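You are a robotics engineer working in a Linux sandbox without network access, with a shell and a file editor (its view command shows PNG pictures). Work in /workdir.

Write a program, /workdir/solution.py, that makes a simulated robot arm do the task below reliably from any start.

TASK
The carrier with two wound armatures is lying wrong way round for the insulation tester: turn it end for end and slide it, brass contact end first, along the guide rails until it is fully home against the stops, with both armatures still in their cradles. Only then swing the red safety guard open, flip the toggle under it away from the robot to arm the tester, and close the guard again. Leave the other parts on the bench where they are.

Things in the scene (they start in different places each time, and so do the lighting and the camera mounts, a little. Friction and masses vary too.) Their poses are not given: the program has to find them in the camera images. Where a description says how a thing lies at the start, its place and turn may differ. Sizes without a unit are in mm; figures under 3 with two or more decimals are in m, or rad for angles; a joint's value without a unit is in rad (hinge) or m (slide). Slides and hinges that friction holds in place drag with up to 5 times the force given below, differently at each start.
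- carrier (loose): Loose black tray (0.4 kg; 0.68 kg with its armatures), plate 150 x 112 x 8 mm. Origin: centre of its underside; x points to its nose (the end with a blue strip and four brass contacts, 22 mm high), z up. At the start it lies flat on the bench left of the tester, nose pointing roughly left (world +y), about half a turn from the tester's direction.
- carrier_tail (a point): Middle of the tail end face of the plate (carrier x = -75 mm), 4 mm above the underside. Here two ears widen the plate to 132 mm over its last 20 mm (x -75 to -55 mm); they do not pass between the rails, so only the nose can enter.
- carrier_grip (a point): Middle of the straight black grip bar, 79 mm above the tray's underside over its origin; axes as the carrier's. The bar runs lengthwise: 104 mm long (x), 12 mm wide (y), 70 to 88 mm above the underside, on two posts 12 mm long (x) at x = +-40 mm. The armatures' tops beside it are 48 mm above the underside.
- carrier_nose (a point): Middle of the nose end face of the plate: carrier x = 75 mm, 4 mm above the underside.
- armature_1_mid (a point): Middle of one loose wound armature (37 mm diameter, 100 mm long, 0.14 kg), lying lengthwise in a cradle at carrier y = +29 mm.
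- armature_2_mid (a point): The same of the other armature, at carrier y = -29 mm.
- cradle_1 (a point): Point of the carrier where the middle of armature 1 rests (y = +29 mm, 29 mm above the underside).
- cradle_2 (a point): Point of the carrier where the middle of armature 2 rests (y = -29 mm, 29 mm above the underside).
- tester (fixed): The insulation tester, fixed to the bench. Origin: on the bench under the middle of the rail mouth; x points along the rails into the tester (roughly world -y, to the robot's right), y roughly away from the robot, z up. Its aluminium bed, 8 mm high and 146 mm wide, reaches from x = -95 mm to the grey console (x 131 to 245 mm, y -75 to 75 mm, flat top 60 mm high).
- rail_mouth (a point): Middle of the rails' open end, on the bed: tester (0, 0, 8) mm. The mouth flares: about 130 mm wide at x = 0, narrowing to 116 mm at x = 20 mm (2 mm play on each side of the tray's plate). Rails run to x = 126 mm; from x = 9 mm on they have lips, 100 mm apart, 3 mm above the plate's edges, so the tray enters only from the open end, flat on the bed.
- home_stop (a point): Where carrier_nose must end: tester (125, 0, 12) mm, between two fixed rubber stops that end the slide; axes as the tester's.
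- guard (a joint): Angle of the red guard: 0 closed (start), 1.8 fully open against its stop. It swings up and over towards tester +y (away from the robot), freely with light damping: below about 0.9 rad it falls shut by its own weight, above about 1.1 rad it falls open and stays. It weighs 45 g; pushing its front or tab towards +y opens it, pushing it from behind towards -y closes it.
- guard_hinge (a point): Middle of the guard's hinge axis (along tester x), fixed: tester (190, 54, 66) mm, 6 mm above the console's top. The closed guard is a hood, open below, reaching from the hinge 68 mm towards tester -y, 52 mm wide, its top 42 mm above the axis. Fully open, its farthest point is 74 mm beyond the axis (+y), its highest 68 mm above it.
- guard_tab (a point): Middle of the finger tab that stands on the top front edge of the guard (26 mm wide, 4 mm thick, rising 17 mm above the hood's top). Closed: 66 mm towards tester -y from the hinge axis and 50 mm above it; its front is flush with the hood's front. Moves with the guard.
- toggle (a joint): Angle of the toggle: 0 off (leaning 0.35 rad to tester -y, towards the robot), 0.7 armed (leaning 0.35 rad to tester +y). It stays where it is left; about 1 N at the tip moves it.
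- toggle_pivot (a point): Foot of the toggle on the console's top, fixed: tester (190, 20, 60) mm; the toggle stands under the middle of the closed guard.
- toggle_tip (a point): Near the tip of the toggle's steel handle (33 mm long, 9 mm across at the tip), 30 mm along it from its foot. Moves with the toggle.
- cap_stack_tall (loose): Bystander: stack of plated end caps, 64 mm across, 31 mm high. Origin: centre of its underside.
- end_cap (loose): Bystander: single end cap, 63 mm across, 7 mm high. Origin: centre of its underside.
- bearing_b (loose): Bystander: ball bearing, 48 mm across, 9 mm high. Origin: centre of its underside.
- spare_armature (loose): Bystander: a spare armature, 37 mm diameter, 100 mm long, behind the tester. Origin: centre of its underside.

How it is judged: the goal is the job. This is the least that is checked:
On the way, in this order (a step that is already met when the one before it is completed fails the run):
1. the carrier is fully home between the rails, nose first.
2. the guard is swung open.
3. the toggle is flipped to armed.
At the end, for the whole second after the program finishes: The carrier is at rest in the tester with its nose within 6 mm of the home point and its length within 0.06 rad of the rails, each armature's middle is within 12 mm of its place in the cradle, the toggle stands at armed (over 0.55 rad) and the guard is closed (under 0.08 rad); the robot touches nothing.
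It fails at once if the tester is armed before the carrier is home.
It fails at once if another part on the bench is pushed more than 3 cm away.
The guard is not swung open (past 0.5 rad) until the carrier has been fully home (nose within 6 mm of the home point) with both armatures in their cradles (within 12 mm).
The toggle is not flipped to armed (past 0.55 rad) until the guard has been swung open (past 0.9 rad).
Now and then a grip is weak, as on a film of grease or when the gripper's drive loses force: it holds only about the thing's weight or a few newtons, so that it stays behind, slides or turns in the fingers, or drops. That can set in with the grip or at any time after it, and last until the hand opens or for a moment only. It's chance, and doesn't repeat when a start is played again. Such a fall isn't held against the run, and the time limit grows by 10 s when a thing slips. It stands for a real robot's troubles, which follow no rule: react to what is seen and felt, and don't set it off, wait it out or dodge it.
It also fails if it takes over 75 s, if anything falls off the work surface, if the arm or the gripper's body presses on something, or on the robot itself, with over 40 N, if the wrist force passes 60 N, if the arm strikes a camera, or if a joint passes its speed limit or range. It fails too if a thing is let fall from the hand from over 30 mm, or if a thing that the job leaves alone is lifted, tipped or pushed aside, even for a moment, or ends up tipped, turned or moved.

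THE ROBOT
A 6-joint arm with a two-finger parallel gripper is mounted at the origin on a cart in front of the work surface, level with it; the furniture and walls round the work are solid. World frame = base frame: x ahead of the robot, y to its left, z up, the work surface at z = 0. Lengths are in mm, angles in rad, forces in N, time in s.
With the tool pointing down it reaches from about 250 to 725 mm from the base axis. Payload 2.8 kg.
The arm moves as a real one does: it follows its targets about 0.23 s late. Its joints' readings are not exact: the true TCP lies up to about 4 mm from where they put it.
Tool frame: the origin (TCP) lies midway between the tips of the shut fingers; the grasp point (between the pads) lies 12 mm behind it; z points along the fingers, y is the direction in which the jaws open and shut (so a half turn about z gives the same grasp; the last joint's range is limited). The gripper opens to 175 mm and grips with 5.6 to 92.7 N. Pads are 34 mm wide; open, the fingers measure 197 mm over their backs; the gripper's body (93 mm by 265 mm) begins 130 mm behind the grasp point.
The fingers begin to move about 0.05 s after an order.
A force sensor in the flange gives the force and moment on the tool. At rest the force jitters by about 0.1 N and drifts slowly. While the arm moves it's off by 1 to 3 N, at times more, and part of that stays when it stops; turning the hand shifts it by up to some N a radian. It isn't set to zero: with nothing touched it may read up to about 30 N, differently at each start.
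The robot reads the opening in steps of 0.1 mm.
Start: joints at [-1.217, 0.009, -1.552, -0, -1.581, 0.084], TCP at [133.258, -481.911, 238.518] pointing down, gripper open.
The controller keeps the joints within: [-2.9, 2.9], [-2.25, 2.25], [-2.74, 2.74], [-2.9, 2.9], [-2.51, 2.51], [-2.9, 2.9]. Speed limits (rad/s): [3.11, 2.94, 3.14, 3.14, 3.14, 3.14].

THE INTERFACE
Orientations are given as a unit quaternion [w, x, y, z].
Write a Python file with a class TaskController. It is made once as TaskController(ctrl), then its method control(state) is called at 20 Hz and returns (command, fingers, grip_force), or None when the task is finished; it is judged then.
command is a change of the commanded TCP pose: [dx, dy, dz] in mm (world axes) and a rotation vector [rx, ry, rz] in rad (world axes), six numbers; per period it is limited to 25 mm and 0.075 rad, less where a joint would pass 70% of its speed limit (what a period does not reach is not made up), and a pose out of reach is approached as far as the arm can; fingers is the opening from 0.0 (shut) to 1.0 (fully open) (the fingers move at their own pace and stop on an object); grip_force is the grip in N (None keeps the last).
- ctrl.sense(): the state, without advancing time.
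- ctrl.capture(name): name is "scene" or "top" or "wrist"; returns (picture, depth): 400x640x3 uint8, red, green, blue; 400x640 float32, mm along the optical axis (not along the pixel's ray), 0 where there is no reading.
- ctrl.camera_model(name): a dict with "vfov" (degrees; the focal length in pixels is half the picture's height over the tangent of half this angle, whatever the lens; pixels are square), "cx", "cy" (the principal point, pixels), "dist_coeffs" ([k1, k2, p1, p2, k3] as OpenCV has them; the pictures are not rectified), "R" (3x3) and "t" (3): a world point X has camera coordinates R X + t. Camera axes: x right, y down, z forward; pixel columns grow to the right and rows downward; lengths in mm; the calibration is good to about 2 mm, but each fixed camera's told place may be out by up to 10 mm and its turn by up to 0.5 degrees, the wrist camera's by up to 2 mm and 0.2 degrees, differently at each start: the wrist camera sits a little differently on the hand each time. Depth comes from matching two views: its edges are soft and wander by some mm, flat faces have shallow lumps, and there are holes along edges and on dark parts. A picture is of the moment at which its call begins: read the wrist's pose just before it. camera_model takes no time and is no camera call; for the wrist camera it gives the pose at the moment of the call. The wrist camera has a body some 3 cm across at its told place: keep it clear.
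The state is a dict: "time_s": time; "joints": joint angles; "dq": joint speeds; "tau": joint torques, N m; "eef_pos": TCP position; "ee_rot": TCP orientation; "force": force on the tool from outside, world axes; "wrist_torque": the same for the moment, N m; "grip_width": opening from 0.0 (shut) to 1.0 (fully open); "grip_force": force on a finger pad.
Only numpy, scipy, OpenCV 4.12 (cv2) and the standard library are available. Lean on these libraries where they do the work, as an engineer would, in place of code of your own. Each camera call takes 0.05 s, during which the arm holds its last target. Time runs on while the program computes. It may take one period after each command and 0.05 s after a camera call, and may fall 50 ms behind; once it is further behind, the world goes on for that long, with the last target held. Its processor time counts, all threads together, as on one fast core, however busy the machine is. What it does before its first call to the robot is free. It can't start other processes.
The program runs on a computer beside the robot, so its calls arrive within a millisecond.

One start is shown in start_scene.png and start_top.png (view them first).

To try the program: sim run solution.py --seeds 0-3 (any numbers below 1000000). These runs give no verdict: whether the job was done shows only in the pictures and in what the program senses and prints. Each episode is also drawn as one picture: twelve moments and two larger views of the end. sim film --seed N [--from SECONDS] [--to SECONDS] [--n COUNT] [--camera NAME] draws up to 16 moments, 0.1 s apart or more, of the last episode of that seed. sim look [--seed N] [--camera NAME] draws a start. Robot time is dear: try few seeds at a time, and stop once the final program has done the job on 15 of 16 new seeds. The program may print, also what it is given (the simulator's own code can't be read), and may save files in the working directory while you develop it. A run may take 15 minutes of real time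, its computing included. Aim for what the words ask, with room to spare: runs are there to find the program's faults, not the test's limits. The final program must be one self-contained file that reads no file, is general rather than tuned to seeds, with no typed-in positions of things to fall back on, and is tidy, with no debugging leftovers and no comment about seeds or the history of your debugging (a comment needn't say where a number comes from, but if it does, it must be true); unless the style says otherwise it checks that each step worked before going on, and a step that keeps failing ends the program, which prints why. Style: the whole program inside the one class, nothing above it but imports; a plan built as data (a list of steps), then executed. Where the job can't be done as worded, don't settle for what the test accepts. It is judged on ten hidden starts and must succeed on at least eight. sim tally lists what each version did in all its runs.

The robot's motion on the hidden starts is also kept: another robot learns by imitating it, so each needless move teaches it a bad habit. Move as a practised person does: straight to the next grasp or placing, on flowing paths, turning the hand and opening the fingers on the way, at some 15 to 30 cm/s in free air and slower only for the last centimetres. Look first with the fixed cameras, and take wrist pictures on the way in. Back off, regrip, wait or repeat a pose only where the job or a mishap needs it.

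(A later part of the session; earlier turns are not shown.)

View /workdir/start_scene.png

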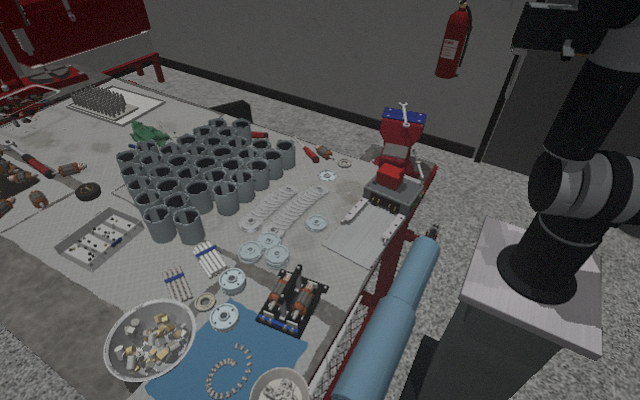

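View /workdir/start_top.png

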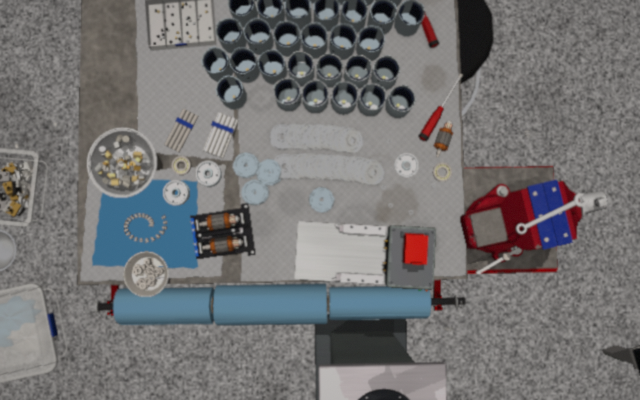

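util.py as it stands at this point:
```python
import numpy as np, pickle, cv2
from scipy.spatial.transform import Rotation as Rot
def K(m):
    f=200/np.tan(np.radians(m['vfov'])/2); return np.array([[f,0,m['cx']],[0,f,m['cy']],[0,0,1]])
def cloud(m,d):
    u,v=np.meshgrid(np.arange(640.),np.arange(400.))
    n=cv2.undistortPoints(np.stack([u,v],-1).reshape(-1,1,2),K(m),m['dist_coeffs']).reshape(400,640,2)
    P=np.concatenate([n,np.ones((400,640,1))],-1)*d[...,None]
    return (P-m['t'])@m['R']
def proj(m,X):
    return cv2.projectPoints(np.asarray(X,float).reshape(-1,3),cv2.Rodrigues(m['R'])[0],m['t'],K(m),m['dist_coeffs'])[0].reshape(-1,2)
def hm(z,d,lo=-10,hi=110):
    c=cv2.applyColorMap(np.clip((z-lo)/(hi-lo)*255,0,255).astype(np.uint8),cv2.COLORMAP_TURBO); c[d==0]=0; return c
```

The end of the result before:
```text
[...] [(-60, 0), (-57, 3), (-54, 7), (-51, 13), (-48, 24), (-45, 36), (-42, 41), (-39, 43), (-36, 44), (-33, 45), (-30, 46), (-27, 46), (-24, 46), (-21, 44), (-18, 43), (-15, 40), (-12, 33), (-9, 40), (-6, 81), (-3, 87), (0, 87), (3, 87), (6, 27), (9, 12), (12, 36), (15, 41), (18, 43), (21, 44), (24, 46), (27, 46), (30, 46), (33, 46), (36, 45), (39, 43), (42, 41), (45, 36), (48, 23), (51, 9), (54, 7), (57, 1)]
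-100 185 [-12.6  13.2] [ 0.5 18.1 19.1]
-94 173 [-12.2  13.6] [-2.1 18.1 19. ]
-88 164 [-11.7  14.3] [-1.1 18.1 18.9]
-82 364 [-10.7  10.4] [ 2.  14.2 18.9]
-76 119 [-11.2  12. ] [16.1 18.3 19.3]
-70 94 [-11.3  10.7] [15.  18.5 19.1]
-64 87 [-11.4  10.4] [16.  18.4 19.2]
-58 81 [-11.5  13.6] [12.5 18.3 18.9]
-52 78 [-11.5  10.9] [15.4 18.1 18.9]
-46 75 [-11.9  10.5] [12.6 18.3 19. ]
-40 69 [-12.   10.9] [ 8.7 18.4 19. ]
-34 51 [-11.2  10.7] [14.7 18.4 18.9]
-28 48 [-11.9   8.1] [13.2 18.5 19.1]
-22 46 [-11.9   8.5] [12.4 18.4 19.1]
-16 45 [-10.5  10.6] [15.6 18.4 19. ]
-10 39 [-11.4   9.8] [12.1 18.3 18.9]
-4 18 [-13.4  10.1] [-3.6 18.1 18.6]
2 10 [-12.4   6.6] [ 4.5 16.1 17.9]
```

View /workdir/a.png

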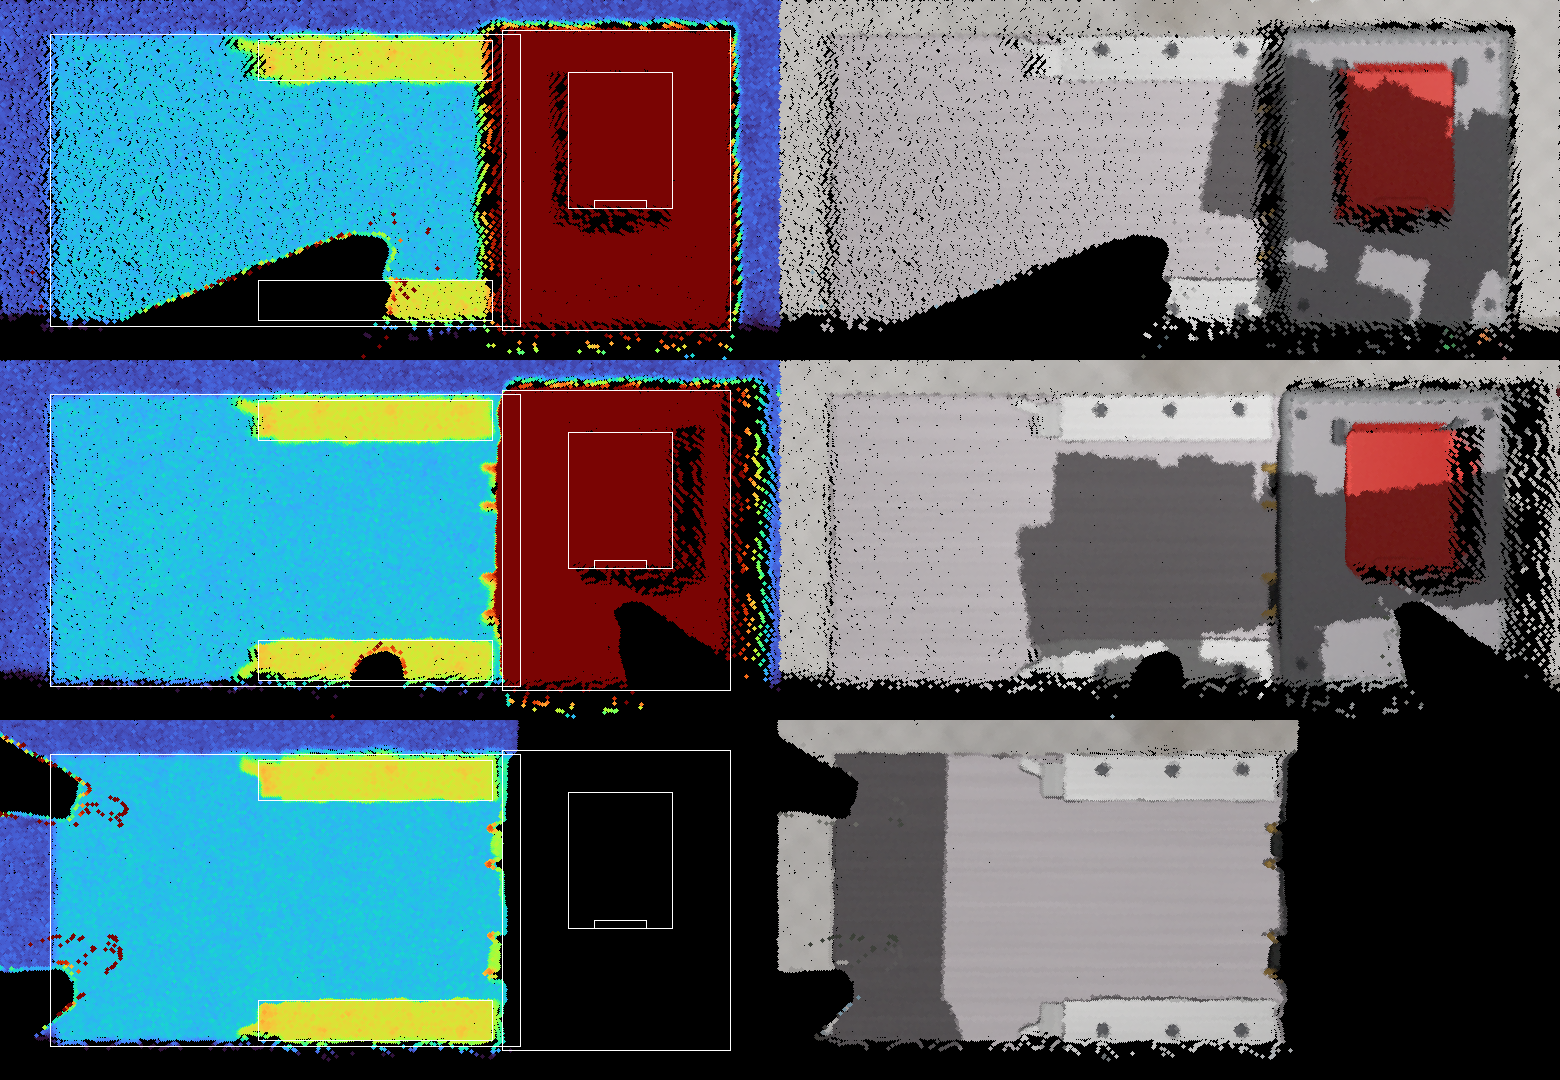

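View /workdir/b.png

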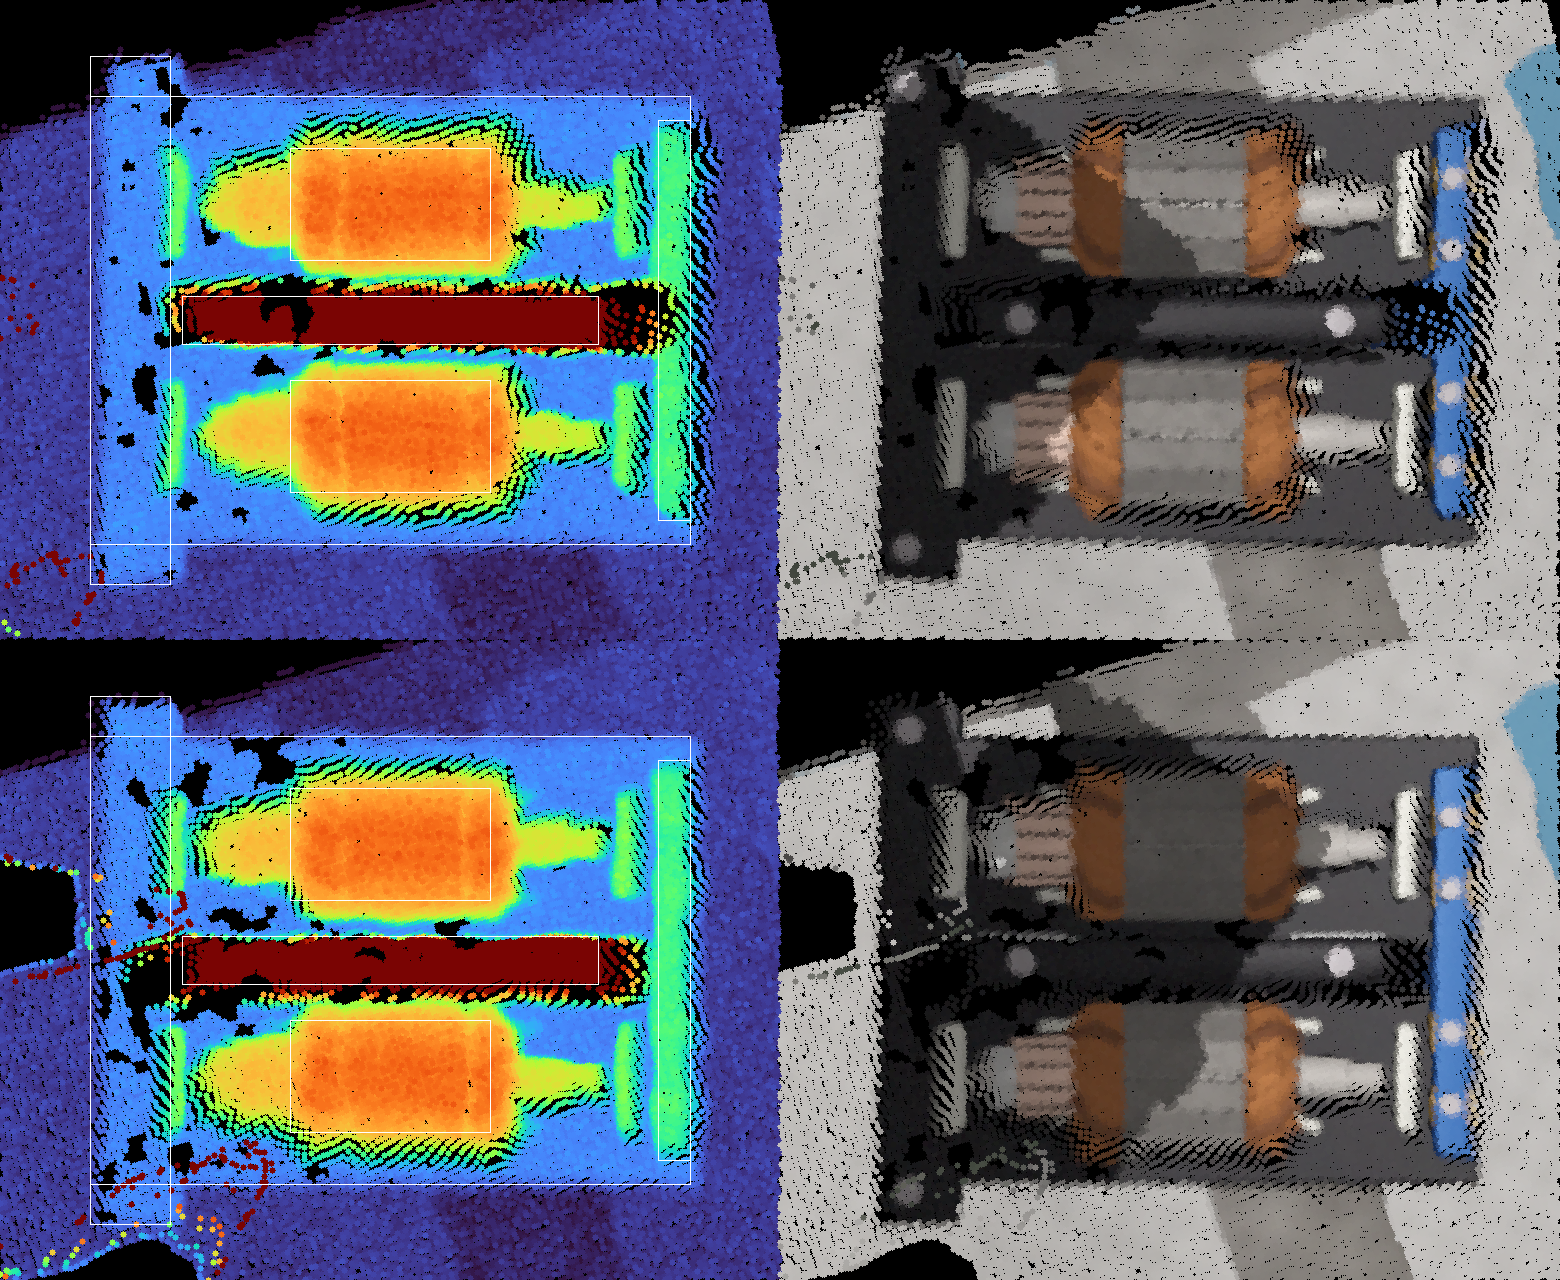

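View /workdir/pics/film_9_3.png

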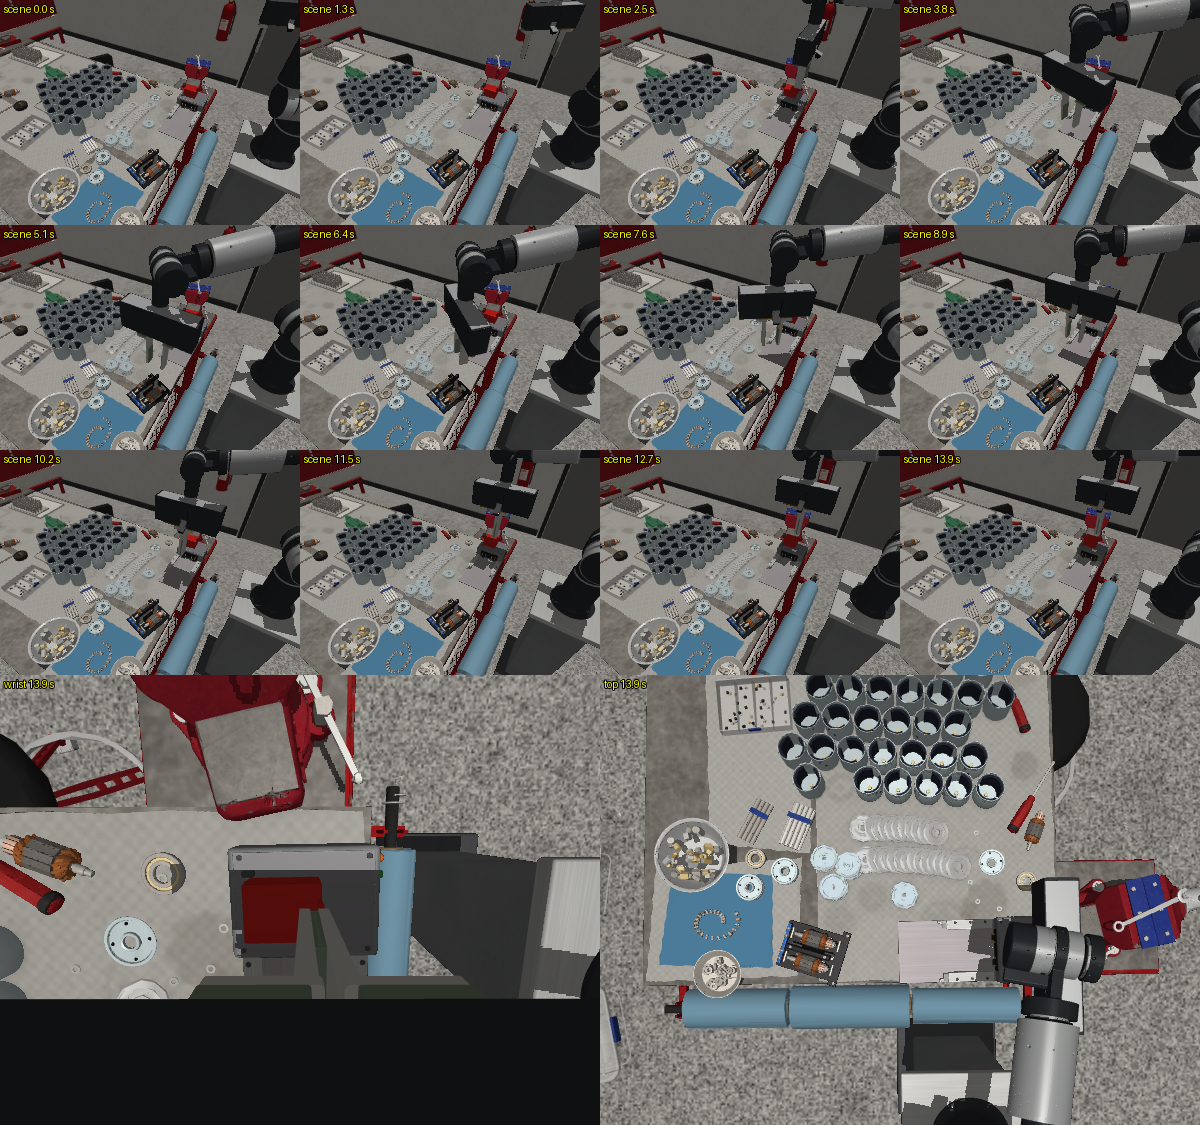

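```bash
cd /workdir; cat > solution.py <<'E'
import cv2
import numpy as np
from scipy import ndimage
from scipy.interpolate import CubicHermiteSpline, PchipInterpolator
from scipy.optimize import least_squares
from scipy.spatial import cKDTree
from scipy.spatial.transform import Rotation


class TaskController:
    """Turns the carrier round, slides it into the tester and arms the tester.

    A pose is [x, y, z, yaw, pitch, roll] in mm and rad. The hand's frame is the
    tool frame turned half about its x axis, so that z is up as for the things.
    Steps are generators that yield once per period while the hand follows its track.
    """

    class Fault(Exception):
        """A step did not work."""

    PERIOD = 0.05
    LAG = 0.23
    STROKE = 175.0
    MAX_TRIES = 4

    # Solids in each thing's own frame.
    # Box: (x0, x1, y0, y1, z0, z1). Rod along x: (x0, x1, y, z, radius).
    CARRIER = [(-75, 75, -56, 56, 0, 8), (-75, -55, -66, 66, 0, 8), (65, 74, -49, 49, 0, 22),
               (-52, 52, -6, 6, 70, 88), (34, 46, -6, 6, 0, 70), (-46, -34, -6, 6, 0, 70),
               (53, 59, 16, 42, 0, 25), (53, 59, -42, -16, 0, 25),
               (-59, -53, 16, 42, 0, 25), (-59, -53, -42, -16, 0, 25),
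               (-26, 27, 29, 29, 18.5), (-42, -26, 29, 29, 10.5), (-50, 50, 29, 29, 5),
               (-26, 27, -29, 29, 18.5), (-42, -26, -29, 29, 10.5), (-50, 50, -29, 29, 5)]
    TESTER = [(-95, 135, -73, 73, -9, 8), (9, 126, 50, 72, 0, 22), (9, 126, -72, -50, 0, 22),
              (131, 245, -75, 75, -9, 60), (164, 216, -14, 54, 50, 108),
              (177, 203, -14, -10, 90, 125)]
    BENCH = [(-999, 999, -999, 999, -999, 0)]
    CELL = 4.0              # of the height maps
    VOXEL = 1.5             # of the distance fields

    # The hand.
    BLADE = 11.0            # half the thickness of the shut fingers
    BAR_OPENING = 50.0
    GRIP_FORCE = 70.0
    GRIP_Z = 62.0           # fingertips above the carrier's underside: holding the bar,
    CLEAR_Z = 104.0         # and passing over it

    # Places in the tester's frame.
    BED_Z = 8.0
    CARRY_Z = 20.0
    STAGE_X = -90.0         # the carrier's origin: turned round above the bed,
    LAND_X = -78.0          # set down before the mouth,
    HOME_X = 50.0           # and home
    SWITCH_X = 190.0
    HINGE = np.array([54.0, 66.0])
    TOGGLE_Y = 20.0

    def __init__(self, ctrl):
        self.ctrl = ctrl
        self.carrier_model = self._model(self.CARRIER)
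        self.tester_model = self._model(self.TESTER, self.BENCH)
        self.rays = {name: self._rays(name) for name in ("top", "wrist")}

        # A step that fails runs its remedy, and the plan goes on from the step named last.
        regrip = (self._let_go, "reach for the bar")
        self.plan = [
            ("survey the bench", self._survey, None, "survey the bench"),
            ("fly over the tester", self._fly_in, None, "fly over the tester"),
            ("reach for the bar", self._reach, self._find_carrier, "reach for the bar"),
            ("grip the bar", self._grip, *regrip),
            ("turn the carrier round", self._carry, *regrip),
            ("set it on the bed", self._set_down, *regrip),
            ("slide it home", self._slide, *regrip),
            ("release it", self._release, *regrip),
            ("open the guard", self._open_guard, self._rise, "open the guard"),
            ("flip the toggle", self._flip_toggle, self._rise, "flip the toggle"),
            ("close the guard", self._close_guard, self._rise, "close the guard"),
        ]
        self.task = self._execute()

        self.state = None
        self.hand = None        # measured pose
        self.target = None      # commanded pose
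        self.track = None       # commanded pose against the track's clock
        self.clock = 0.0
        self.forces = []
        self.opening = self.STROKE
        self.tester = None
        self.carrier = None
        self.held = None        # the carrier's pose in the hand
        self.clutter = np.empty((0, 3))

    # ------------------------------------------------------------------ running the plan

    def control(self, state):
        elapsed = state["time_s"] - self.state["time_s"] if self.state else self.PERIOD
        self.state = state
        self.hand = self._hand_pose(state)
        self.forces.append(state["force"])
        if self.target is None:
            self.target = self.hand * [1, 1, 1, 1, 0, 0]
        if next(self.task, "finished") == "finished":
            return None
        return self._command(elapsed), self.opening / self.STROKE, self.GRIP_FORCE

    def _execute(self):
        names = [step[0] for step in self.plan]
        failures = dict.fromkeys(names, 0)
        index = 0
        while index < len(self.plan):
            name, action, remedy, resume = self.plan[index]
            try:
                yield from action()
                index += 1
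                continue
            except self.Fault as fault:
                self._halt()
                failures[name] += 1
                print(f"{self.state['time_s']:.1f} s: could not {name}: {fault}")
            try:
                if failures[name] == self.MAX_TRIES:
                    raise self.Fault(f"'{name}' keeps failing")
                if remedy:
                    yield from remedy()
            except self.Fault as fault:
                print(f"Giving up: {fault}")
                return
            index = names.index(resume)
        print("Done: carrier home, tester armed, guard closed")

    def _require(self, condition, otherwise):
        if not condition:
            raise self.Fault(otherwise)

    # ------------------------------------------------------------------ steps: the carrier

    def _survey(self):
        """Find the tester and the carrier roughly in the top camera's height map."""
        points, _ = self._picture("top")
        points = points[(points[:, 0] > 200) & (points[:, 0] < 800)]
        low = points[np.abs(points[:, 2]) < 25][::40]
        plane = least_squares(lambda c: low[:, :2] @ c[:2] + c[2] - low[:, 2], np.zeros(3),
                              loss="cauchy", f_scale=2.0, x_scale=[0.01, 0.01, 1]).x
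        points[:, 2] -= points[:, :2] @ plane[:2] + plane[2]
        corners = (200, -600), (800, 700)
        self.tester = yield from self._search(self.tester_model, points, *corners, -np.pi / 2, 0.3)
        self.carrier = yield from self._search(self.carrier_model, points, *corners, np.pi / 2, 0.8)

    def _fly_in(self):
        """Head for the carrier, measuring the tester and then the carrier on the way."""
        over_tester = self._at(self.tester, 125, -80, 200, yaw=np.pi / 2)
        before_carrier = self._at(self.carrier, -100, 0, 165)
        before_carrier[:2] = self.carrier[:2] + 100 * self._unit(over_tester[:2] - self.carrier[:2])
        before_carrier[3] -= 0.15
        self._go([(over_tester, 290), (before_carrier, 270),
                  (self._at(self.carrier, 0, 0, self.CLEAR_Z + 10), 170)])
        self.opening = self.BAR_OPENING
        yield from self._pass(1)
        points, _ = self._picture()
        self.tester = yield from self._fit(self.tester_model, points, self.tester, (8, 3, 1))
        self.clutter = points[::5]
        yield from self._pass(2, early=0.12)
        points, _ = self._picture()
        self.clutter = np.vstack([self.clutter, points[::5]])
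        self.carrier[2] = self.tester[2]
        self.carrier = yield from self._fit_carrier(points, self.carrier, (8, 3, 1))

    def _reach(self):
        """Bring the open fingers down on either side of the bar."""
        grasp = self._level(self._at(self.carrier, 0, 0, self.GRIP_Z))
        above = grasp + [0, 0, self.CLEAR_Z - self.GRIP_Z, 0, 0, 0]
        _, y, z, yaw, _, _ = self._relative(self.carrier, self.target)
        if z > self.CLEAR_Z - 4:
            path = [(above, 170), (grasp, 110)]
        elif abs(y) < 12 and abs(yaw) < 0.3:
            path = [(grasp, 80)]
        else:
            path = [(np.r_[self.target[:2], above[2], self.target[3:]], 120), (above, 120), (grasp, 110)]
        self.opening = self.BAR_OPENING
        self._go(path)
        yield from self._follow(limit=20)
        yield from self._settle(4)

    def _grip(self):
        self.opening = 0.0
        yield from self._wait(0.8, lambda: self.state["grip_force"] > 0.6 * self.GRIP_FORCE)
        self._require(8 < self._width() < 17, "the bar is not between the fingers")
        self.held = self._relative(self.hand, self.carrier) * [1, 0, 1, 0, 1, 0]
        if abs(self.held[4]) < 0.025:
            self.held[4] = 0.0

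    def _carry(self):
        """Lift the carrier a little and turn it on its way to the bed, minding the grip."""
        if self._in_lane():
            return
        self._go([(self._hand_for(pose), speed) for pose, speed in self._carry_path()])
        look_at = self.track.x[1] + self.LAG
        while self._moving():
            yield
            self._require(self._width() > 6, "the carrier dropped")
            change = self._force(2) - np.median(self.forces[-12:-3], axis=0)
            self._require(np.linalg.norm(change) < 20, "the carrier met something")
            lighter = change[2] > 3.5
            if self.clock > look_at or (lighter and look_at == np.inf):
                look_at = np.inf
                yield from self._check_grip()

    def _set_down(self):
        """Line the carrier up with the rails, both seen in one picture, and lower it."""
        if self._in_lane():
            return
        yield from self._wait(0.5, lambda: abs(self.hand[3] - self.target[3]) < 0.1)
        points = yield from self._check_grip(update=True)
        beside = self._distance(self.carrier_model, points, self.carrier) > 12
        self.tester = yield from self._fit(self.tester_model, points[beside], self.tester, (2, 1))
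        free = self._force(4)
        landing = self._hand_for(self._at(self.tester, self.LAND_X, 0, self.BED_Z))
        self._go([(landing + [0, 0, 0.5, 0, 0, 0], 45)])
        yield from self._follow(limit=20)
        yield from self._settle(1.0)
        while self._force(2)[2] - free[2] < 3 and self.target[2] > landing[2] - 1.5:
            self._nudge([0, 0, -0.25])
            yield

    def _slide(self):
        """Push the carrier along the rails, giving way sideways and in height, up to the stops."""
        axes = self._rotation(self._level(self.tester))
        rest = self._force(2)
        speed = 0.0
        while True:
            force = (self._force(2) - rest) @ axes
            to_go = self.HOME_X - self._relative(self.tester, self._compose(self.hand, self.held))[0]
            ahead = self.HOME_X - self._relative(self.tester, self._compose(self.target, self.held))[0]
            if to_go < 5 and (force[0] < -12 or ahead < -4):
                break
            self._require(np.linalg.norm(force) < 28, "the carrier jams")
            self._require(self._width() > 6, "the fingers slid off the bar")
            speed = min(speed + 12, 50 if to_go > 100 else 100, max(10, 4 * ahead))
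            give = 0.03 * (force - np.clip(force, -4, 4))
            self._nudge(axes @ [speed * self.PERIOD, give[1], give[2]])
            yield
        self._halt()
        yield

    def _release(self):
        """Open the fingers and make sure that the carrier is home with its armatures."""
        self.opening = 36.0
        yield from self._wait(0.5, lambda: self._width() > 24)
        points, _ = self._picture()
        self._go([(self._at(self.tester, self.HOME_X + 3, 0, self.BED_Z + self.CLEAR_Z), 110)])
        self.carrier = yield from self._fit_carrier(points, self._compose(self.hand, self.held), (6, 2, 1))
        x, y, _, yaw, _, _ = self._relative(self.tester, self.carrier)
        self._require(np.hypot(x - self.HOME_X, y) < 4 and abs(yaw) < 0.05,
                      f"the carrier is {self.HOME_X - x:.0f} mm short of home")
        self._require(self._armatures_seated(points), "an armature is out of its cradle")

    def _let_go(self):
        """After a slip or a jam: rest the carrier on what is under it, open, and find it again."""
        if self.opening == 0.0:
            yield from self._settle(2)
            try:
                points, _ = self._picture()
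                seen = yield from self._fit_carrier(points, self._compose(self.hand, self.held), (10, 3, 1))
            except self.Fault:
                seen = self._compose(self.hand, self.held)
            x, _, z, _, _, _ = self._relative(self.tester, seen)
            drop = z - (self.BED_Z if x > -95 else 0.0)
            if self._width() > 6 and drop > 2:
                floor, free = self.target[2] - drop, self._force(3)
                while self.target[2] > floor and self._force(1)[2] - free[2] < 8:
                    self._nudge([0, 0, -1.0])
                    yield
                yield from self._settle(1.5)
            self.carrier = seen
            self.opening = self.BAR_OPENING
            yield from self._wait(0.6, lambda: self._width() > self.BAR_OPENING - 3)
        try:
            points, _ = self._picture()
            self.carrier = yield from self._fit_carrier(points, self.carrier, (10, 3, 1))
        except self.Fault:
            yield from self._find_carrier()

    def _find_carrier(self):
        """Rise for a view of the whole carrier and search for it round its last known place."""
        view = self._at(self.carrier, -40, 0, 180)
        self._go([(np.r_[self.target[:2], view[2] - 50, self.target[3:]], 150), (self._level(view), 150)])
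        yield from self._follow()
        yield from self._settle(10)
        points, _ = self._picture()
        bench = [0, 0, self.tester[2]]
        guess = yield from self._search(self.carrier_model, points - bench, self.carrier[:2] - 230,
                                        self.carrier[:2] + 230, self.carrier[3], 1.3)
        guess[:3] += bench
        self.carrier = yield from self._fit_carrier(points, guess, (8, 3, 1))

    def _check_grip(self, update=False):
        """See that the carrier still sits in the hand as it was gripped; returns the points seen."""
        points, _ = self._picture()
        hand = self.hand
        self.carrier = yield from self._fit_carrier(points, self._compose(hand, self.held), (5, 1))
        held = self._relative(hand, self.carrier)
        slip = np.abs(held - self.held)
        self._require(slip[0] < 8 and slip[2] < 4 and slip[4] < 0.04, "the carrier slipped in the fingers")
        if update:
            self.held[:3] = held[:3]
            if abs(held[4]) > 0.015:
                self.held[4] = held[4]
        return points

    def _carry_path(self):
        """The carrier's poses from where it lies to above the bed, bowed away from other parts."""
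        start = self._compose(self.target, self.held)
        end = self._at(self.tester, self.STAGE_X, 0, self.CARRY_Z)
        lifted = np.r_[start[:2], max(end[2], start[2] + 8) - 3, start[3], 0, 0]
        share = np.linspace(0, 1, 9)[:, None]
        line = lifted + share * (end - lifted)
        line[1:, 2] = end[2]

        others = self.clutter[np.linalg.norm(self.clutter[:, :2] - line[4, :2], axis=1) < 280]
        others = others[(others[:, 2] > self.tester[2] + 5) & (others[:, 2] < 70)]
        others = others[(self._distance(self.tester_model, others, self.tester) > 4)
                        & (np.abs(self._into(self.tester, others)[:, 1]) > 80)
                        & (np.abs(self._into(self.carrier, others)[:, :2]) > [92, 80]).any(axis=1)]
        self.clutter = others
        tree = cKDTree(others[:, :2])
        outline = np.array([(x, y, 0) for x, half in ((75, 56), (0, 56), (-75, 66)) for y in (-half, 0, half)])
        towards_robot = np.r_[-self._unit(line[4, :2]), 0, 0, 0, 0]

        def bowed(depth):
            return line + depth * np.sin(np.pi * share) * towards_robot

        def clearance(path):
            dense = PchipInterpolator(share[:, 0], path)(np.linspace(0.05, 1, 30))
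            swept = np.vstack([outline @ self._rotation(pose).T + pose[:3] for pose in dense])
            return min(tree.query(swept[:, :2], k=[4])[0].min(), 15.0)

        path = max((bowed(depth) for depth in (0, 10, 20, 30)), key=clearance)
        return [(path[0], 70)] + [(pose, 200) for pose in path[1:]]

    def _in_lane(self):
        """Whether the carrier already lies on the bed, in line with the rails or between them."""
        x, y, z, yaw, pitch, _ = self._relative(self.tester, self.carrier)
        lined_up = abs(y) < 3 and abs(yaw) < 0.03 and x > -90 and z < self.BED_Z + 2 and abs(pitch) < 0.02
        return lined_up or (x > -68 and z < self.BED_Z + 4)

    def _armatures_seated(self, points):
        local = self._into(self.carrier, points)
        tops = [local[(np.abs(local[:, :2] - [5, y]) < [15, 8]).all(axis=1), 2] for y in (29, -29)]
        return all(len(top) < 10 or abs(np.median(top) - 47) < 7 for top in tops)

    # ------------------------------------------------------------------ steps: the switch

    def _open_guard(self):
        """Push the tab's front round the hinge until the guard falls open."""
        front = self._switch(-33, 106)
        path = [(front, 150)]
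        if self._relative(self.tester, self.target)[0] < 120:
            path.insert(0, (self._at(self.tester, 125, -30, self.BED_Z + self.CLEAR_Z + 4), 200))
        else:
            path.insert(0, (self._switch(-33, 150), 150))
        for angle in np.linspace(0, 1.3, 7):
            # The fingertips creep up the tab, so that their friction helps the swing.
            y, z = self._on_guard(-68, 40 + 8 * angle, angle)
            path.append((self._switch(y - self.BLADE, z), 90 if angle else 50))
        self._go(path)
        yield from self._wait(1.0, lambda: self._relative(self.tester, self.hand)[2] > self.BED_Z + 93)
        self.opening = 0.0
        yield from self._follow(limit=25)
        yield from self._settle(4)
        self._go([(self._switch(15, 140), 150), (self._switch(-14, 115), 150)])
        yield from self._wait(0.2)
        for _ in range(4):
            if self._guard_y() > 70:
                return
            yield from self._wait(0.15)
        raise self.Fault("the guard is not open")

    def _flip_toggle(self):
        """Push the handle over to its stop, then look at it on the way over the guard."""
        height = 82.0
        stop = self.TOGGLE_Y + 4.5 - self.BLADE
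        self._go([(self._switch(-15, 108), 150), (self._switch(-13, height + 2), 120),
                  (self._switch(-6, height), 50), (self._switch(stop - 3, height), 40)], end_speed=12)
        free = self._force(3)
        yield from self._follow(limit=25)
        along = self._rotation(self.tester)[:, 1]
        while (self._force(1) - free) @ along > -11 and self._relative(self.tester, self.target)[1] < stop + 4:
            self._nudge(0.6 * along)
            yield
        self._go([(self._switch(stop - 6, 100), 110), (self._switch(18, 132), 170),
                  (self._switch(55, 150), 200), (self._switch(125, 146), 200),
                  (self._switch(146, 125), 150)])
        yield from self._pass(3)
        local = self._into(self.tester, self._picture()[0])
        tip = local[(np.abs(local - [self.SWITCH_X, self.TOGGLE_Y, 87]) < [10, 24, 9]).all(axis=1)]
        self._require(len(tip) >= 5, "the toggle is not to be seen")
        self._require(np.median(tip[:, 1]) > self.TOGGLE_Y + 5, "the toggle is not at armed")

    def _close_guard(self):
        """Push the tab's end back round the hinge until the guard falls shut."""
        path = [(self._switch(146, 125), 170), (self._switch(145, 103), 110)]
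        if self._relative(self.tester, self.target)[1] < 125:
            path.insert(0, (self._switch(128, 146), 200))
        for angle in np.linspace(1.8, 0.65, 6):
            # The fingers rise a little faster than the tab, so that their friction helps the swing.
            y, z = self._on_guard(-65, 59, angle)
            path.append((self._switch(y + self.BLADE + 1, z - 5 - 4 * angle), 90 if angle < 1.8 else 50))
        self._go(path + [(self._switch(48, 175), 120)])
        yield from self._follow(limit=25)
        yield from self._settle(3)
        for _ in range(4):
            local = self._into(self.tester, self._picture()[0])
            top = local[(np.abs(local[:, :2] - [self.SWITCH_X, 8]) < [20, 10]).all(axis=1), 2]
            if len(top) > 20 and abs(np.median(top) - 108) < 3:
                return
            yield from self._wait(0.2)
        raise self.Fault("the guard is not closed")

    def _rise(self):
        """Lift the fingers clear of the guard."""
        x, y, _, _, _, _ = self._relative(self.tester, self.target)
        self._go([(self._at(self.tester, x, y, 160), 120)])
        yield from self._follow()

    def _switch(self, y, z):
        """The hand's pose in the plane in which the guard and the toggle swing."""
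        return self._at(self.tester, self.SWITCH_X, y, z)

    def _on_guard(self, y, z, angle):
        """Tester (y, z) of the guard's point that lies at (y, z) from the hinge when closed."""
        cos, sin = np.cos(angle), np.sin(angle)
        return self.HINGE + [y * cos + z * sin, z * cos - y * sin]

    def _guard_y(self):
        """Tester y of the middle of what is seen of the red guard."""
        points, colours = self._picture()
        local = self._into(self.tester, points[colours[:, 0] > 2.0 * colours[:, 1] + 10])
        local = local[(np.abs(local - [self.SWITCH_X, 55, 110]) < [32, 85, 48]).all(axis=1)]
        self._require(len(local) > 50, "the guard is not to be seen")
        return np.median(local[:, 1])

    # ------------------------------------------------------------------ motion

    def _go(self, path, end_speed=0.0):
        """Start on a smooth track through (pose, speed) pairs, keeping the present velocity."""
        velocity = self.track(self.clock, 1) if self._moving() else np.zeros(6)
        poses = np.array([self.target] + [pose for pose, _ in path])
        steps = np.diff(poses, axis=0)
        spans = np.maximum(np.linalg.norm(steps[:, :3], axis=1) / [speed for _, speed in path],
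                           np.linalg.norm(steps[:, 3:], axis=1) / 1.3).clip(0.08)
        spans[0] += 0.15 * (not self._moving())
        spans[-1] += 0.15 * (not end_speed)
        times = np.r_[0, np.cumsum(spans)]
        slopes = PchipInterpolator(times, poses)(times, 1)
        slopes[0] = velocity
        slopes[-1] = np.r_[end_speed * self._unit(steps[-1, :3]), 0, 0, 0]
        self.track, self.clock = CubicHermiteSpline(times, poses, slopes), 0.0

    def _nudge(self, shift):
        """Shift the target within the next period."""
        self.track = PchipInterpolator([0, self.PERIOD], [self.target, self.target + np.r_[shift, 0, 0, 0]])
        self.clock = self.PERIOD

    def _halt(self):
        """Take the target back to where the hand is, which also ends any pressing."""
        self._nudge(self.hand[:3] - self.target[:3])

    def _command(self, elapsed):
        """Advance along the track, within what one period allows."""
        if self.track is None:
            return np.zeros(6)
        self.clock += min(elapsed, 2 * self.PERIOD)
        step = self.track(min(self.clock, self.track.x[-1])) - self.target
        step /= max(1.0, np.linalg.norm(step[:3]) / 24, np.linalg.norm(step[3:]) / 0.074)
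        turn = self._rotation(self.target + step) @ self._rotation(self.target).T
        self.target = self.target + step
        return np.r_[step[:3], Rotation.from_matrix(turn).as_rotvec()]

    def _moving(self):
        return self.track is not None and self.clock < self.track.x[-1]

    def _follow(self, limit=np.inf):
        """Wait for the end of the track; fails if the force changes by more than the limit."""
        free = self._force(3)
        while self._moving():
            yield
            self._require(np.linalg.norm(self._force(1) - free) < limit, "the hand met something")

    def _pass(self, waypoint, early=0.0):
        """Wait until the hand itself passes a waypoint of the track."""
        while self.clock < self.track.x[waypoint] + self.LAG - early:
            yield

    def _settle(self, within):
        yield from self._wait(0.6, lambda: np.linalg.norm(self.hand[:3] - self.target[:3]) < within)

    def _wait(self, seconds, until=lambda: False):
        end = self.state["time_s"] + seconds - 1e-6
        while self.state["time_s"] < end and not until():
            yield

    def _force(self, samples):
        return np.mean(self.forces[-samples:], axis=0)

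    def _width(self):
        return self.state["grip_width"] * self.STROKE

    def _hand_for(self, carrier):
        """The hand's pose that puts the held carrier at the given pose."""
        return self._compose(carrier, self._relative(self.held, np.zeros(6)))

    # ------------------------------------------------------------------ vision

    def _rays(self, name):
        """Each pixel's ray in the camera's frame, at unit depth."""
        camera = self.ctrl.camera_model(name)
        focal = 200 / np.tan(np.radians(camera["vfov"]) / 2)
        matrix = np.array([[focal, 0, camera["cx"]], [0, focal, camera["cy"]], [0, 0, 1]])
        pixels = np.mgrid[:640, :400].T.reshape(-1, 1, 2).astype(np.float32)
        rays = cv2.undistortPoints(pixels, matrix, np.asarray(camera["dist_coeffs"]))
        return cv2.convertPointsToHomogeneous(rays).reshape(400, 640, 3)

    def _picture(self, name="wrist"):
        """World points and their colours, without those of the hand."""
        hand = self.hand = self._hand_pose(self.ctrl.sense())
        camera = self.ctrl.camera_model(name)
        colours, depth = self.ctrl.capture(name)
        chosen = depth > 150
        chosen[1::2, ::2] = chosen[::2, 1::2] = False
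        points = (self.rays[name][chosen] * depth[chosen, None] - camera["t"]) @ camera["R"]
        x, y, z = self._into(hand, points).T
        fingers = (np.abs(x) < 25) & (np.abs(np.abs(y) - self._width() / 2 - 8) < 12) & (z > -6)
        keep = ~fingers & (points[:, 2] > -30) & (points[:, 2] < 160)
        return points[keep], colours[chosen][keep]

    def _model(self, solids, ground=()):
        """A signed distance field round the solids and their height map, centred on the origin."""
        boxes = np.array([solid for solid in solids if len(solid) == 6])
        low, high = boxes[:, ::2].min(axis=0) - 20.0, boxes[:, 1::2].max(axis=0) + 20.0
        axes = [np.arange(a, b, self.VOXEL, dtype=np.float32) for a, b in zip(low, high)]
        x, y, z = np.meshgrid(*axes, indexing="ij", sparse=True)
        field = np.inf
        for solid in [*solids, *ground]:
            gaps = [np.maximum(solid[0] - x, x - solid[1])]
            if len(solid) == 6:
                gaps += [np.maximum(solid[2] - y, y - solid[3]), np.maximum(solid[4] - z, z - solid[5])]
            else:
                gaps += [np.hypot(y - solid[2], z - solid[3]) - solid[4]]
            gaps = np.array(np.broadcast_arrays(*gaps))
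            field = np.minimum(field, np.linalg.norm(gaps.clip(0), axis=0) + gaps.max(axis=0).clip(None, 0))
        heights = np.where(field < 0.01, z, 0).max(axis=2).astype(np.float32)
        return {"field": field, "low": low, "high": high, "heights": heights}

    def _distance(self, model, points, pose):
        """Signed distances of world points from a model's surface."""
        cells = (self._into(pose, points) - model["low"]) / self.VOXEL
        return ndimage.map_coordinates(model["field"], cells.T, order=1, mode="nearest")

    def _search(self, model, points, low, high, yaw, spread):
        """Rough pose of a model: the best match in the height map between two corners."""
        shape = ((np.array(high) - low) / self.CELL).astype(int)
        cells = np.round((points[:, :2] - low) / self.CELL).astype(int)
        inside = ((cells >= 0) & (cells < shape)).all(axis=1)
        heights = np.full(shape, -1, np.float32)
        np.maximum.at(heights, tuple(cells[inside].T), points[inside, 2].clip(0).astype(np.float32))
        seen, heights = (heights >= 0).astype(np.float32), heights.clip(0)

        middle = (model["low"] + model["high"])[:2] / 2
        half = int(np.linalg.norm(model["high"][:2] - middle) / self.CELL)
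        best = (np.inf, None)
        for index, angle in enumerate(yaw + np.arange(-spread, spread + 0.01, 0.1)):
            turn = self._rotation([0, 0, 0, angle, 0, 0])[:2, :2]
            spots = (np.moveaxis(np.mgrid[-half:half + 1, -half:half + 1], 0, -1) * self.CELL) @ turn + middle
            spots = np.moveaxis((spots - model["low"][:2]) / self.VOXEL, -1, 0)
            template = ndimage.map_coordinates(model["heights"], spots, order=1)
            support = ndimage.binary_dilation(template > 0, iterations=2).astype(np.float32)
            pad = lambda image: cv2.copyMakeBorder(image, half, half, half, half, cv2.BORDER_CONSTANT)
            terms = ((heights ** 2 + 400 * (1 - seen) - 400, support), (-2 * heights, template), (seen, template ** 2))
            cost = sum(cv2.matchTemplate(pad(image), kernel, cv2.TM_CCORR) for image, kernel in terms)
            cost = cost / support.sum() + 400
            cell = np.unravel_index(cost.argmin(), cost.shape)
            if cost[cell] < best[0]:
                best = cost[cell], np.r_[low + self.CELL * np.array(cell) - turn @ middle, 0, angle, 0, 0]
            if index % 8 == 7:
                yield
        self._require(best[0] < 330, "nothing of the right shape is to be seen")
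        return best[1]

    def _fit(self, model, points, pose, scales):
        """Refine a model's pose on the points near it, at ever finer scales (mm)."""
        units = np.array([1, 1, 1, 0.01, 0.01, 0.01])
        local = self._into(pose, points)
        points = points[((local > model["low"]) & (local < model["high"])).all(axis=1)]
        self._require(len(points) > 300, "too little of it is to be seen")
        points = points[::len(points) // 2000 + 1]
        for scale in scales:
            yield
            result = least_squares(lambda p: self._distance(model, points, p * units), pose / units,
                                   loss="cauchy", f_scale=scale, ftol=1e-4, max_nfev=10)
            pose = result.x * units
        self._require(np.mean(np.abs(result.fun) < 2) > 0.5, "what is seen does not fit its shape")
        return pose

    def _fit_carrier(self, points, pose, scales):
        points = points[np.linalg.norm(points[:, :2] - pose[:2], axis=1) < 125]
        points = points[self._distance(self.tester_model, points, self.tester) > 4]
        return (yield from self._fit(self.carrier_model, points, pose, scales))

    # ------------------------------------------------------------------ poses

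    def _hand_pose(self, state):
        tool = Rotation.from_quat(state["ee_rot"], scalar_first=True)
        pose = np.r_[state["eef_pos"], (tool * Rotation.from_rotvec([np.pi, 0, 0])).as_euler("ZYX")]
        return pose

    @staticmethod
    def _rotation(pose):
        return Rotation.from_euler("ZYX", pose[3:]).as_matrix()

    @staticmethod
    def _level(pose):
        return pose * [1, 1, 1, 1, 0, 0]

    @staticmethod
    def _unit(vector):
        return vector / max(np.linalg.norm(vector), 1e-9)

    def _into(self, frame, points):
        """World points in a frame's coordinates."""
        return (points - frame[:3]) @ self._rotation(frame)

    def _at(self, frame, x, y, z, yaw=0.0):
        """The level world pose at a point of a frame."""
        return np.r_[frame[:3] + self._rotation(frame) @ [x, y, z], frame[3] + yaw, 0, 0]

    def _compose(self, frame, pose):
        """A pose given in a frame, in the world."""
        turn = self._rotation(frame)
        return np.r_[frame[:3] + turn @ pose[:3], Rotation.from_matrix(turn @ self._rotation(pose)).as_euler("ZYX")]

    def _relative(self, frame, pose):
        """A world pose, in a frame."""
        turn = self._rotation(frame).T @ self._rotation(pose)
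        return np.r_[self._into(frame, pose[:3]), Rotation.from_matrix(turn).as_euler("ZYX")]
E
cat > off.py <<'E'
from util import *
import time, solution, glob
np.set_printoptions(precision=3,suppress=True,linewidth=200)
class C:
    def set(s,name,st,m,im,de): s.st,s.m,s.im,s.de=st,m,im,de
    def sense(s): return s.st
    def camera_model(s,n): return s.m if hasattr(s,'m') else D[n][0]
    def capture(s,n): return s.im,s.de
def run(g):
    ts=[]
    while True:
        t=time.process_time()
        try: next(g); ts.append(time.process_time()-t)
        except StopIteration as e: ts.append(time.process_time()-t); print('    ms',(np.array(ts)*1e3).round()); return e.value
D=pickle.load(open('data/s0.pkl','rb')); c=C(); t=time.time(); T=solution.TaskController(c); print(time.time()-t)
if __name__=='__main__':
  for k in range(6):
    d=pickle.load(open(f'data/s{k}.pkl','rb')); c.set('top',d['st'],*d['top']); T.state=d['st']; run(T._survey()); print(T.tester,T.carrier)
  for f in sorted(glob.glob('d2/*')):
    log,sh=pickle.load(open(f,'rb')); c.set(*sh[0]); run(T._survey()); print(f,T.tester,T.carrier); t0,c0=T.tester,T.carrier
    W=[s for s in sh if s[0]=='wrist']
    for i in (1,2,8):
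        c.set(*W[i]); T.state=c.st; T.tester=run(T._fit(T.tester_model,T._picture()[0],t0,(8,3,1))); print(i,T.tester)
    for i in (5,6,7):
        c.set(*W[i]); T.state=c.st
        try: print(i,run(T._fit_carrier(T._picture()[0],c0,(8,3,1))))
        except T.Fault as e: print(e)
E
OMP_NUM_THREADS=1 OPENBLAS_NUM_THREADS=1 python3 off.py
```

```text
0.5968830585479736
    ms [83. 26.  4.]
[444.     59.      0.     -1.571   0.      0.   ] [472.    276.      0.      1.771   0.      0.   ]
    ms [74. 28.  3.]
[440.     59.      0.     -1.571   0.      0.   ] [440.    356.      0.      1.271   0.      0.   ]
    ms [74. 25.  3.]
[432.512 130.625   0.     -1.471   0.      0.   ] [448.    432.      0.      1.371   0.      0.   ]
    ms [83. 31.  4.]
[451.488  74.625   0.     -1.671   0.      0.   ] [460.    376.      0.      1.471   0.      0.   ]
    ms [83. 30.  4.]
[455.488 106.625   0.     -1.671   0.      0.   ] [436.    364.      0.      1.171   0.      0.   ]
    ms [76. 27.  4.]
[443.488  90.625   0.     -1.671   0.      0.   ] [440.    332.      0.      1.671   0.      0.   ]
    ms [78. 25.  3.]
d2/s0.pkl [440.     59.      0.     -1.571   0.      0.   ] [440.    356.      0.      1.271   0.      0.   ]
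    ms [ 2. 22. 10. 15.]
1 [431.831  68.724   4.153  -1.533   0.      0.005]
    ms [ 2. 16.  5.  7.]
2 [432.307  68.583   3.743  -1.549   0.001   0.006]
    ms [ 2. 15.  7.  9.]
8 [432.543  67.157   3.382  -1.542   0.003   0.005]
    ms [ 3. 15.  7.  3.]
5 [434.772 364.326   3.469   1.276   0.005  -0.   ]
    ms [ 4. 16.  6.  6.]
6 [434.951 364.039   3.755   1.274  -0.002   0.001]
    ms [ 4. 13.  6.  5.]
7 [435.317 363.244   3.785   1.268  -0.004  -0.   ]
    ms [77. 28.  4.]
d2/s1.pkl [443.488  90.625   0.     -1.671   0.      0.   ] [440.    332.      0.      1.671   0.      0.   ]
    ms [ 2. 21. 10.  5.]
1 [447.854  87.584   0.007  -1.65    0.      0.   ]
    ms [ 2. 15. 13.  5.]
2 [447.441  87.791  -0.274  -1.646   0.001   0.001]
    ms [ 2. 19. 10.  5.]
8 [448.081  85.717  -0.345  -1.645   0.005   0.001]
    ms [ 3. 16.  8.  7.]
5 [445.998 325.996  -0.322   1.64   -0.003   0.   ]
    ms [ 3. 16.  4.  6.]
6 [446.299 325.555  -0.147   1.649  -0.003  -0.001]
    ms [ 3. 15.  6.  6.]
7 [446.21  325.118   0.002   1.638  -0.004  -0.002]
    ms [73. 25.  3.]
d2/s2.pkl [451.488  74.625   0.     -1.671   0.      0.   ] [460.    376.      0.      1.471   0.      0.   ]
    ms [ 2. 20.  6.  7.]
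1 [434.566  70.785   2.996  -1.648  -0.001   0.005]
    ms [ 2. 20.  7.  7.]
2 [433.906  71.63    2.833  -1.638   0.      0.007]
    ms [ 3. 16.  6.  6.]
8 [435.108  73.073   2.834  -1.642   0.003   0.002]
    ms [ 3. 16.  5.  6.]
5 [447.777 370.291   2.493   1.435   0.012  -0.001]
    ms [ 3. 16.  7.  5.]
6 [448.345 369.919   3.028   1.436  -0.003  -0.001]
    ms [ 3. 14.  6.  5.]
7 [448.701 369.872   3.191   1.427  -0.007  -0.002]
```

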